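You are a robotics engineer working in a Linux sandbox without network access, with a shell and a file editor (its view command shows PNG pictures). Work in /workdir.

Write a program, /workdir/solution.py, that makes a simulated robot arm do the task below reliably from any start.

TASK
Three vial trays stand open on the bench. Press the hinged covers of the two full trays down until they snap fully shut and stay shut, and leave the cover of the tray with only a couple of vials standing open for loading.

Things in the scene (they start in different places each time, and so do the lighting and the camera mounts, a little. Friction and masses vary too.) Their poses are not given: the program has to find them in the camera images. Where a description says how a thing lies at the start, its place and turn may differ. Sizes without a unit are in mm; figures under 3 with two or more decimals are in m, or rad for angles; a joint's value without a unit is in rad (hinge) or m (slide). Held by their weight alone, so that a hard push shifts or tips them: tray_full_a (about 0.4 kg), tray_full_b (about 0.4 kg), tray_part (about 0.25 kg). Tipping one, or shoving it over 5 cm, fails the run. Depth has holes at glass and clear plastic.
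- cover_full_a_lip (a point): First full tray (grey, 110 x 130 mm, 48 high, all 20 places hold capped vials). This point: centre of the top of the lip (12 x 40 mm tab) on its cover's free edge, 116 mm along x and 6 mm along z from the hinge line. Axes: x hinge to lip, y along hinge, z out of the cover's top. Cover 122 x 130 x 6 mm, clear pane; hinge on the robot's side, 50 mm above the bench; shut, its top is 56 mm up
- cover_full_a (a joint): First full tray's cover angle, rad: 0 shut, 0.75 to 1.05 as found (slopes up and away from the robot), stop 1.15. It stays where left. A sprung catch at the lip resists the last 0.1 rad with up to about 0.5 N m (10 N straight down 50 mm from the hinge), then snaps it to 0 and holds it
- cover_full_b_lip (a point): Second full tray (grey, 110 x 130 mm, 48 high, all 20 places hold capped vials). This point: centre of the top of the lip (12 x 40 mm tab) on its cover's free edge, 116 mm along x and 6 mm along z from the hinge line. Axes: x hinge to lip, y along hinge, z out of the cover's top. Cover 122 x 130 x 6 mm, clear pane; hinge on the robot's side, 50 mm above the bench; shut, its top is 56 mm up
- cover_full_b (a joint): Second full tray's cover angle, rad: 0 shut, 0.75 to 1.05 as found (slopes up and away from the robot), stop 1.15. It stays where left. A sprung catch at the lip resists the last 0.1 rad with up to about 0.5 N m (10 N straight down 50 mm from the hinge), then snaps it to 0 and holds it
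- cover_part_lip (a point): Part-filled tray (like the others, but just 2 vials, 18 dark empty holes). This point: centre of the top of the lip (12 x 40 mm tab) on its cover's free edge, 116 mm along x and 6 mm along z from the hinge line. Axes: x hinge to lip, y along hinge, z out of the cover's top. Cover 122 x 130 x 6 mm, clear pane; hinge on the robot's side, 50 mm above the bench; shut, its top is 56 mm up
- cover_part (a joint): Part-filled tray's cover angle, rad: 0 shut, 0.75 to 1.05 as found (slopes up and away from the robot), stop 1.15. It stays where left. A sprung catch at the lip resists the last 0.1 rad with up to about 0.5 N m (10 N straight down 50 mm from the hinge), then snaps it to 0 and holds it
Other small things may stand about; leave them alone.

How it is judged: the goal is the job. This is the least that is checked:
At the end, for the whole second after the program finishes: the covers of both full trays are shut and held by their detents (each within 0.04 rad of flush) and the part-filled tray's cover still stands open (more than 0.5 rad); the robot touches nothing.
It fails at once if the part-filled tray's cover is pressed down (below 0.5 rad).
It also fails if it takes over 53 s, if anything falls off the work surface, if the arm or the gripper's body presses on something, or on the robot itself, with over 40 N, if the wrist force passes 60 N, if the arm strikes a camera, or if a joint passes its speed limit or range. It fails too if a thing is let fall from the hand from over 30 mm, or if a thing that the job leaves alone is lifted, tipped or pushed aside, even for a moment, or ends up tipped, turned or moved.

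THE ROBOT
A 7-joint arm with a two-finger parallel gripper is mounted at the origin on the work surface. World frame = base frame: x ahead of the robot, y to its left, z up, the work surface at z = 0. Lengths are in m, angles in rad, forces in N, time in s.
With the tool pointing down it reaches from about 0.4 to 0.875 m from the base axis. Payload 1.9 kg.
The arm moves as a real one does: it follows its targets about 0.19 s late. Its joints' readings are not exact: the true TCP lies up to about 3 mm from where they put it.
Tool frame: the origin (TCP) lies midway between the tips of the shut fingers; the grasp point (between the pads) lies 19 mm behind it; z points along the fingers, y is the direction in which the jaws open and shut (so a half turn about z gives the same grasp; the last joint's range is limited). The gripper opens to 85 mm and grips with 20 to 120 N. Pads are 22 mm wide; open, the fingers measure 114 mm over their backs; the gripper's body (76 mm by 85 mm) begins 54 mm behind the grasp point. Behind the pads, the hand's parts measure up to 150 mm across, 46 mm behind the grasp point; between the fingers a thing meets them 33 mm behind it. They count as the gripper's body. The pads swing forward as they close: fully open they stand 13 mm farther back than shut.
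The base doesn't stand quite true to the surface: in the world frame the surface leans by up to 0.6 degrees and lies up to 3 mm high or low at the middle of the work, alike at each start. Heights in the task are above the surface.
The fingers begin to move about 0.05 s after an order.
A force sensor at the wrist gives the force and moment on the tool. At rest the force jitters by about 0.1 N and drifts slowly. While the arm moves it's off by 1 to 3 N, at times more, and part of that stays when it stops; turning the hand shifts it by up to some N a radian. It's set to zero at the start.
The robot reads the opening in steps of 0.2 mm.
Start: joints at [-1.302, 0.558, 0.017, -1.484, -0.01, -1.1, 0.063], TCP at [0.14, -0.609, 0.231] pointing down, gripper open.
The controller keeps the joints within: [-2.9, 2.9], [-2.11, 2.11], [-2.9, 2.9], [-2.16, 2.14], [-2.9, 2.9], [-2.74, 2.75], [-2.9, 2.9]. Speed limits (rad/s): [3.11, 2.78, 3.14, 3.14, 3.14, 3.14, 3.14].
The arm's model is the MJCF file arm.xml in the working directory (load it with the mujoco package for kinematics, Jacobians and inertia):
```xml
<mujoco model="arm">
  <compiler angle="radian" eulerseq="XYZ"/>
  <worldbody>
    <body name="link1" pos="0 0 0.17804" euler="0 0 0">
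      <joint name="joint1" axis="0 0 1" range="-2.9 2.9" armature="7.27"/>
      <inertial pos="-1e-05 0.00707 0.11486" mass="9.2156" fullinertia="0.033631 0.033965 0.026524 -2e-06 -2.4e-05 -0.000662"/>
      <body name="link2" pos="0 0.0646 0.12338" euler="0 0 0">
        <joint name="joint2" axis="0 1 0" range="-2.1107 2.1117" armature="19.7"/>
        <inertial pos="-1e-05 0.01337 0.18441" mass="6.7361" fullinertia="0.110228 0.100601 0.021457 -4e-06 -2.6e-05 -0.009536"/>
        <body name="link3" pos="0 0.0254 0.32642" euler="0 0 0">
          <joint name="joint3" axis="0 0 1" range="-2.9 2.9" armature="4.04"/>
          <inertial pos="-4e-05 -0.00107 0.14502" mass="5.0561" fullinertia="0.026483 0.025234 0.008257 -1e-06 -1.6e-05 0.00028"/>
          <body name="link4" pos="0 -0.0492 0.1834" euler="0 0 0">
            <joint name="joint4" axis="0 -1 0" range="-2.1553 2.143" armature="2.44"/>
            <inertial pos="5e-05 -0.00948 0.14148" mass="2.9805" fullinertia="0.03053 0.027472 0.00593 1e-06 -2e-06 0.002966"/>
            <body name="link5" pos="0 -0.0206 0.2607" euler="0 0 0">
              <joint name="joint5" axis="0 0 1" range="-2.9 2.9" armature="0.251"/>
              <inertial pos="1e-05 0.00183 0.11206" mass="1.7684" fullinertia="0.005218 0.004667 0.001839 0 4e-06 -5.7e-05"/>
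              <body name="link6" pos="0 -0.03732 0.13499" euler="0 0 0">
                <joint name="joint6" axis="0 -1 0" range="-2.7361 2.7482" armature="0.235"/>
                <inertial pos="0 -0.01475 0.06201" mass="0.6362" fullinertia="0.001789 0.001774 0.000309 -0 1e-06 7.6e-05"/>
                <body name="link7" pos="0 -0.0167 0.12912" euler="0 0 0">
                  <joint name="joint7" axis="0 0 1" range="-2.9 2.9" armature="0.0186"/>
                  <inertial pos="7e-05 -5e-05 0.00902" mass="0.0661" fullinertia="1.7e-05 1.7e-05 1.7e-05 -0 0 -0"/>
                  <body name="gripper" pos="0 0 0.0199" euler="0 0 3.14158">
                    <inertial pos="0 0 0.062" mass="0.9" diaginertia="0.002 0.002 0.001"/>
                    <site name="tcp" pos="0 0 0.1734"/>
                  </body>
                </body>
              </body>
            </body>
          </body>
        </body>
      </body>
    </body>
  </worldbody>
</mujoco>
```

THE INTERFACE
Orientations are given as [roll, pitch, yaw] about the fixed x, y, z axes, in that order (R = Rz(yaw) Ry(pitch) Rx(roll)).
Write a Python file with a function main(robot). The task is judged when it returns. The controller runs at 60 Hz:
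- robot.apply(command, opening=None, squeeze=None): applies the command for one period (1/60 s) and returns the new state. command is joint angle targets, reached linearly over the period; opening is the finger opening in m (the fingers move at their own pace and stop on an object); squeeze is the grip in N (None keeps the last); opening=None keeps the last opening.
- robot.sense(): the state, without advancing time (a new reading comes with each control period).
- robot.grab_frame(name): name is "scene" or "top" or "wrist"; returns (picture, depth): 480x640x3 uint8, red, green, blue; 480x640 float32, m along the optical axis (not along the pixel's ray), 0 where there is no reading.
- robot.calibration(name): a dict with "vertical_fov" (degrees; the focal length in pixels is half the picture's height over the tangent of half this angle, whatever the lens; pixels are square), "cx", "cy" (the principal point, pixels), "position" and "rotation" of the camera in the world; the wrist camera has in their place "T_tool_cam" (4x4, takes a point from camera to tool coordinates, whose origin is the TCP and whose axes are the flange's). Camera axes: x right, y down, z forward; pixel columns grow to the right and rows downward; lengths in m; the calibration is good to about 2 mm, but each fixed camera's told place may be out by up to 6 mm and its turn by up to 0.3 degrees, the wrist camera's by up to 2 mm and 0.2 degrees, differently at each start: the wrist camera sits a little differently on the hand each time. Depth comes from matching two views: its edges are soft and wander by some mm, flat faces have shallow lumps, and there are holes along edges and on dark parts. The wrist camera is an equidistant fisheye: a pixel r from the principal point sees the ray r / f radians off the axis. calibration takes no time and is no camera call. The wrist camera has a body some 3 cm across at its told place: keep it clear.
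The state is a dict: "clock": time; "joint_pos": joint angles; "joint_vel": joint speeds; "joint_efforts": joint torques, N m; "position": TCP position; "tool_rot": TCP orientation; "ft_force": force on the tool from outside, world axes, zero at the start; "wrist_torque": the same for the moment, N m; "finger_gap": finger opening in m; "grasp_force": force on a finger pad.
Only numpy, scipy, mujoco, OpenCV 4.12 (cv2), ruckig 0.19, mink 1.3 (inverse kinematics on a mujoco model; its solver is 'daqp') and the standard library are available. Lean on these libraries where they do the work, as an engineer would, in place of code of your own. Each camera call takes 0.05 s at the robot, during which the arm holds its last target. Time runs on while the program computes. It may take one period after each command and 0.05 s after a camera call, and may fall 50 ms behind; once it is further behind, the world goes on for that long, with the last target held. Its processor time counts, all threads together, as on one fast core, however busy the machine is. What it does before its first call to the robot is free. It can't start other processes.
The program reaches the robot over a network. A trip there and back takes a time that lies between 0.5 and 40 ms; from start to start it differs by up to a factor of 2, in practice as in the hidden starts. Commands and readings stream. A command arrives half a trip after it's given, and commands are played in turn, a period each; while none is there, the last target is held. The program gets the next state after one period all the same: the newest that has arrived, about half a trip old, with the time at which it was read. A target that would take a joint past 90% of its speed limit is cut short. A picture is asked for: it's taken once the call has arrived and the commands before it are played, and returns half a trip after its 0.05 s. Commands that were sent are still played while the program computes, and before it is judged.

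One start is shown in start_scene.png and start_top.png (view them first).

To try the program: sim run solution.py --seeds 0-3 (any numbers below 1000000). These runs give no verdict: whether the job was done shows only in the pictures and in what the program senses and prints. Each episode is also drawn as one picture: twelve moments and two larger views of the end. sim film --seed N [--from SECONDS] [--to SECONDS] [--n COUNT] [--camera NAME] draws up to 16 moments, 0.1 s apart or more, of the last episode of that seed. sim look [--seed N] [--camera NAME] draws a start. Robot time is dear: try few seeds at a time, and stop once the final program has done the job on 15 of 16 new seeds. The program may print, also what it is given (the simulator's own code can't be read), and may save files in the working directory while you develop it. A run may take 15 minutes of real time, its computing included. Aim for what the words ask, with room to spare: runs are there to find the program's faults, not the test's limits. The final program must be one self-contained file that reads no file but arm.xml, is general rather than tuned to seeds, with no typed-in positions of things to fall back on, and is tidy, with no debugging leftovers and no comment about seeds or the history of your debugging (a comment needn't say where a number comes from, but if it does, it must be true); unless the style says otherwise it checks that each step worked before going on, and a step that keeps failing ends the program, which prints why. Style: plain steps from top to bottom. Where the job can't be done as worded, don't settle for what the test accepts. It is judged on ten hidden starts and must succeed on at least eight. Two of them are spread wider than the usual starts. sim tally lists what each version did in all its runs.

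View /workdir/start_scene.png

View /workdir/start_top.png

```bash
cd /workdir; ls -la; sim --help; nproc; python -V
```

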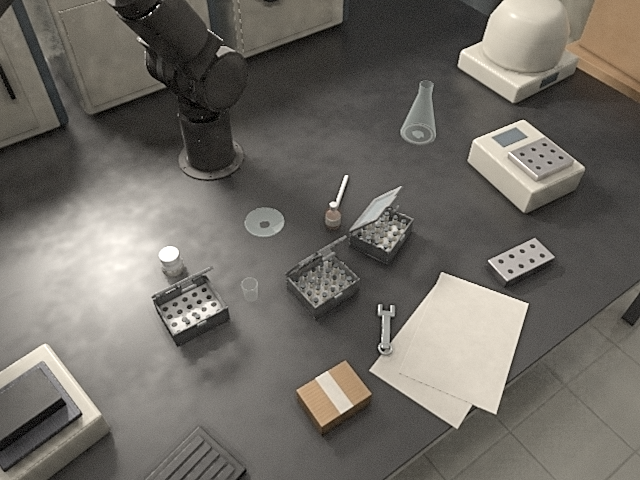

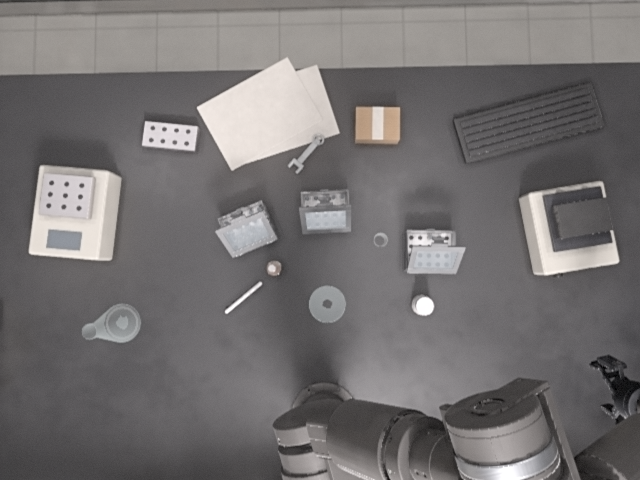

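```text
total 848
drwxr-xr-x  3 agent agent   4096 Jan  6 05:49 .
drwxr-xr-x 23 root  root    4096 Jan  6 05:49 ..
-rw-r--r--  1 agent agent   2421 Jan  1  1970 arm.xml
drwxr-xr-x  2 agent agent   4096 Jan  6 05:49 pics
-rw-r--r--  1 agent agent 480056 Jan  1  1970 start_scene.png
-rw-r--r--  1 agent agent 365695 Jan  1  1970 start_top.png
usage: sim [-h] {run,look,film,tally} ...

positional arguments:
  {run,look,film,tally}

options:
  -h, --help            show this help message and exit
4
Python 3.13.15
```

```bash
cd /workdir; sim run --help; sim look --help; sim film --help; mkdir -p data
cat > grab.py <<'E'
import numpy as np, pickle, time
def main(robot):
    d={}
    for n in ("scene","top","wrist"):
        d[n]=(robot.grab_frame(n),robot.calibration(n))
        print(n,d[n][1])
    d['state']=robot.sense(); print(d['state'])
    pickle.dump(d,open('data/g%d.pkl'%(time.time()*1000),'wb'))
E
sim run grab.py --seeds 0-3; ls data pics
```

```text
usage: sim run [-h] [--seeds SEEDS] [--film] program

positional arguments:
  program

options:
  -h, --help     show this help message and exit
  --seeds SEEDS
  --film
usage: sim look [-h] [--seed SEED] [--camera CAMERA]

options:
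  -h, --help       show this help message and exit
  --seed SEED
  --camera CAMERA
usage: sim film [-h] [--seed SEED] [--from START] [--to STOP] [--n N]
                [--camera CAMERA]

options:
  -h, --help       show this help message and exit
  --seed SEED
  --from START
  --to STOP
  --n N
  --camera CAMERA
seed 0: ran (1.49 s)
  peaks (forces smoothed over 0.04 s; joint_speed as a share of its limit): {'wrist_N': 0.03, 'joint_speed': 0.0}
  printed:
    scene {'vertical_fov': 44.82023380667667, 'cx': 321.1277540392835, 'cy': 237.81614053245409, 'position': array([ 1.18587008, -0.51349468,  1.13552579]), 'rotation': array([-2.43431599, -0.00393006,  0.93588052])}
    top {'vertical_fov': 54.98901979268071, 'cx': 323.56655183786415, 'cy': 234.90957157482663, 'position': array([ 0.40674036, -0.01981079,  1.27317044]), 'rotation': array([-3.04931288e+00,  2.20304180e-03, -1.57814206e+00])}
    wrist {'vertical_fov': 60.07239071078308, 'cx': 321.8639009215883, 'cy': 235.61629976668686, 'T_tool_cam': array([[ 1.09479328e-03, -9.61379140e-01, -2.75225272e-01,
             6.92809230e-02],
           [ 9.99999201e-01,  8.78696004e-04,  9.08464538e-04,
            -5.51253481e-03],
           [-6.31539510e-04, -2.75226047e-01,  9.61379334e-01,
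            -1.42009166e-01],
           [ 0.00000000e+00,  0.00000000e+00,  0.00000000e+00,
             1.00000000e+00]])}
    {'clock': 0.1833, 'joint_pos': array([-1.30180134,  0.55887634,  0.01738835, -1.48483   , -0.01020764,
           -1.09960597,  0.06259529]), 'joint_vel': array([ 3.35093595e-04,  6.43076706e-04,  5.99160584e-04,  1.25111153e-04,
           -6.78498190e-06,  5.53066502e-04,  3.73272045e-05]), 'joint_efforts': array([ 5.68977286e-02, -5.02514009e+01, -2.35754970e+00,  1.50076192e+01,
           -6.67967123e-01, -3.57076074e-02, -1.23280795e-02]), 'position': array([ 0.13991404, -0.60879442,  0.23040459]), 'tool_rot': array([-3.14156299e+00,  1.63502010e-03, -1.34498918e+00]), 'ft_force': array([0.041002  , 0.08468396, 0.00672837]), 'wrist_torque': array([-0.00601402,  0.00026108, -0.00224999]), 'grasp_force': 0.0, 'finger_gap': 0.085306}
seed 1: ran (1.5 s)
  peaks (forces smoothed over 0.04 s; joint_speed as a share of its limit): {'wrist_N': 0.03, 'joint_speed': 0.0}
  printed:
    scene {'vertical_fov': 44.82023380667667, 'cx': 321.1277540392835, 'cy': 237.81614053245409, 'position': array([ 1.18893892, -0.53700786,  1.09859797]), 'rotation': array([-2.40775725, -0.00676891,  0.91435129])}
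    top {'vertical_fov': 54.98901979268071, 'cx': 323.56655183786415, 'cy': 234.90957157482663, 'position': array([ 0.38842401, -0.00964964,  1.29499189]), 'rotation': array([-3.04083259,  0.00588772, -1.59124117])}
    wrist {'vertical_fov': 60.07239071078308, 'cx': 321.8639009215883, 'cy': 235.61629976668686, 'T_tool_cam': array([[ 1.09479328e-03, -9.61379140e-01, -2.75225272e-01,
             6.92810511e-02],
           [ 9.99999201e-01,  8.78696004e-04,  9.08464538e-04,
            -5.51374436e-03],
           [-6.31539510e-04, -2.75226047e-01,  9.61379334e-01,
            -1.42009331e-01],
           [ 0.00000000e+00,  0.00000000e+00,  0.00000000e+00,
             1.00000000e+00]])}
    {'clock': 0.1917, 'joint_pos': array([-1.30179735,  0.55887617,  0.0173904 , -1.48482993, -0.01020401,
           -1.09959846,  0.06260435]), 'joint_vel': array([-0.0003804 , -0.00060552,  0.00056256, -0.0004932 , -0.00109344,
           -0.00014122,  0.00035495]), 'joint_efforts': array([ 1.11868135e-01, -5.01852673e+01, -2.33151038e+00,  1.50150157e+01,
           -7.29444913e-01,  4.28870409e-02, -4.38465573e-02]), 'position': array([ 0.13991932, -0.60879574,  0.23040443]), 'tool_rot': array([-3.14155821e+00,  1.62752216e-03, -1.34499416e+00]), 'ft_force': array([ 0.02059528,  0.00584517, -0.0398141 ]), 'wrist_torque': array([-0.00015897, -0.00414235,  0.00913642]), 'grasp_force': 0.0, 'finger_gap': 0.085306}
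seed 2: ran (1.5 s)
  peaks (forces smoothed over 0.04 s; joint_speed as a share of its limit): {'wrist_N': 0.03, 'joint_speed': 0.0}
  printed:
    scene {'vertical_fov': 44.82023380667667, 'cx': 321.1277540392835, 'cy': 237.81614053245409, 'position': array([ 1.20452503, -0.50588612,  1.12033874]), 'rotation': array([-2.43448959,  0.01483158,  0.9377104 ])}
    top {'vertical_fov': 54.98901979268071, 'cx': 323.56655183786415, 'cy': 234.90957157482663, 'position': array([0.39971566, 0.00679551, 1.30190038]), 'rotation': array([-3.0453455 , -0.02194067, -1.55857253])}
    wrist {'vertical_fov': 60.07239071078308, 'cx': 321.8639009215883, 'cy': 235.61629976668686, 'T_tool_cam': array([[ 1.09479328e-03, -9.61379140e-01, -2.75225272e-01,
             6.92801988e-02],
           [ 9.99999201e-01,  8.78696004e-04,  9.08464538e-04,
            -5.51412514e-03],
           [-6.31539510e-04, -2.75226047e-01,  9.61379334e-01,
            -1.42010033e-01],
           [ 0.00000000e+00,  0.00000000e+00,  0.00000000e+00,
             1.00000000e+00]])}
    {'clock': 0.1917, 'joint_pos': array([-1.30180241,  0.55887554,  0.0173882 , -1.48482916, -0.01020909,
           -1.0995974 ,  0.0625992 ]), 'joint_vel': array([ 0.00065444, -0.00077553, -0.00040448, -0.00048751,  0.00013494,
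           -0.00022253, -0.00110915]), 'joint_efforts': array([ 5.61280041e-02, -5.02414226e+01, -2.33775684e+00,  1.50201099e+01,
           -7.29714450e-01,  2.05698746e-02,  1.70631294e-02]), 'position': array([ 0.13991383, -0.60879784,  0.23040546]), 'tool_rot': array([-3.14156375e+00,  1.62474198e-03, -1.34499365e+00]), 'ft_force': array([ 0.1692344 , -0.00668155, -0.03438286]), 'wrist_torque': array([-0.0012985 , -0.00159984, -0.00078465]), 'grasp_force': 0.0, 'finger_gap': 0.085306}
seed 3: ran (1.49 s)
  peaks (forces smoothed over 0.04 s; joint_speed as a share of its limit): {'wrist_N': 0.03, 'joint_speed': 0.0}
  printed:
    scene {'vertical_fov': 44.82023380667667, 'cx': 321.1277540392835, 'cy': 237.81614053245409, 'position': array([ 1.20435529, -0.52272308,  1.12246371]), 'rotation': array([-2.43287989,  0.00300285,  0.93761427])}
    top {'vertical_fov': 54.98901979268071, 'cx': 323.56655183786415, 'cy': 234.90957157482663, 'position': array([ 0.41379192, -0.00919743,  1.30046976]), 'rotation': array([-3.07433913,  0.01282436, -1.54745065])}
    wrist {'vertical_fov': 60.07239071078308, 'cx': 321.8639009215883, 'cy': 235.61629976668686, 'T_tool_cam': array([[ 1.09479328e-03, -9.61379140e-01, -2.75225272e-01,
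             6.92809846e-02],
           [ 9.99999201e-01,  8.78696004e-04,  9.08464538e-04,
            -5.51292165e-03],
           [-6.31539510e-04, -2.75226047e-01,  9.61379334e-01,
            -1.42009203e-01],
           [ 0.00000000e+00,  0.00000000e+00,  0.00000000e+00,
             1.00000000e+00]])}
    {'clock': 0.1833, 'joint_pos': array([-1.30179463,  0.55887494,  0.01738854, -1.48482491, -0.01020705,
           -1.0995982 ,  0.0625991 ]), 'joint_vel': array([ 6.26722104e-04,  6.37180814e-04,  7.84491325e-04, -1.99200594e-04,
           -1.21322119e-05,  5.00872228e-04,  2.49418563e-05]), 'joint_efforts': array([ 6.10151451e-02, -5.02938405e+01, -2.35718029e+00,  1.50648717e+01,
           -6.81834856e-01, -2.90042966e-02,  4.21309519e-02]), 'position': array([ 0.13991983, -0.60879837,  0.23040722]), 'tool_rot': array([-3.14156153e+00,  1.62081238e-03, -1.34498644e+00]), 'ft_force': array([ 0.03684706, -0.14686862,  0.02072893]), 'wrist_torque': array([-0.00303277, -0.00403494,  0.00107837]), 'grasp_force': 0.0, 'finger_gap': 0.085306}
4 run
data:
g1799214612278.pkl
g1799214612279.pkl
g1799214612322.pkl
g1799214612360.pkl

pics:
```

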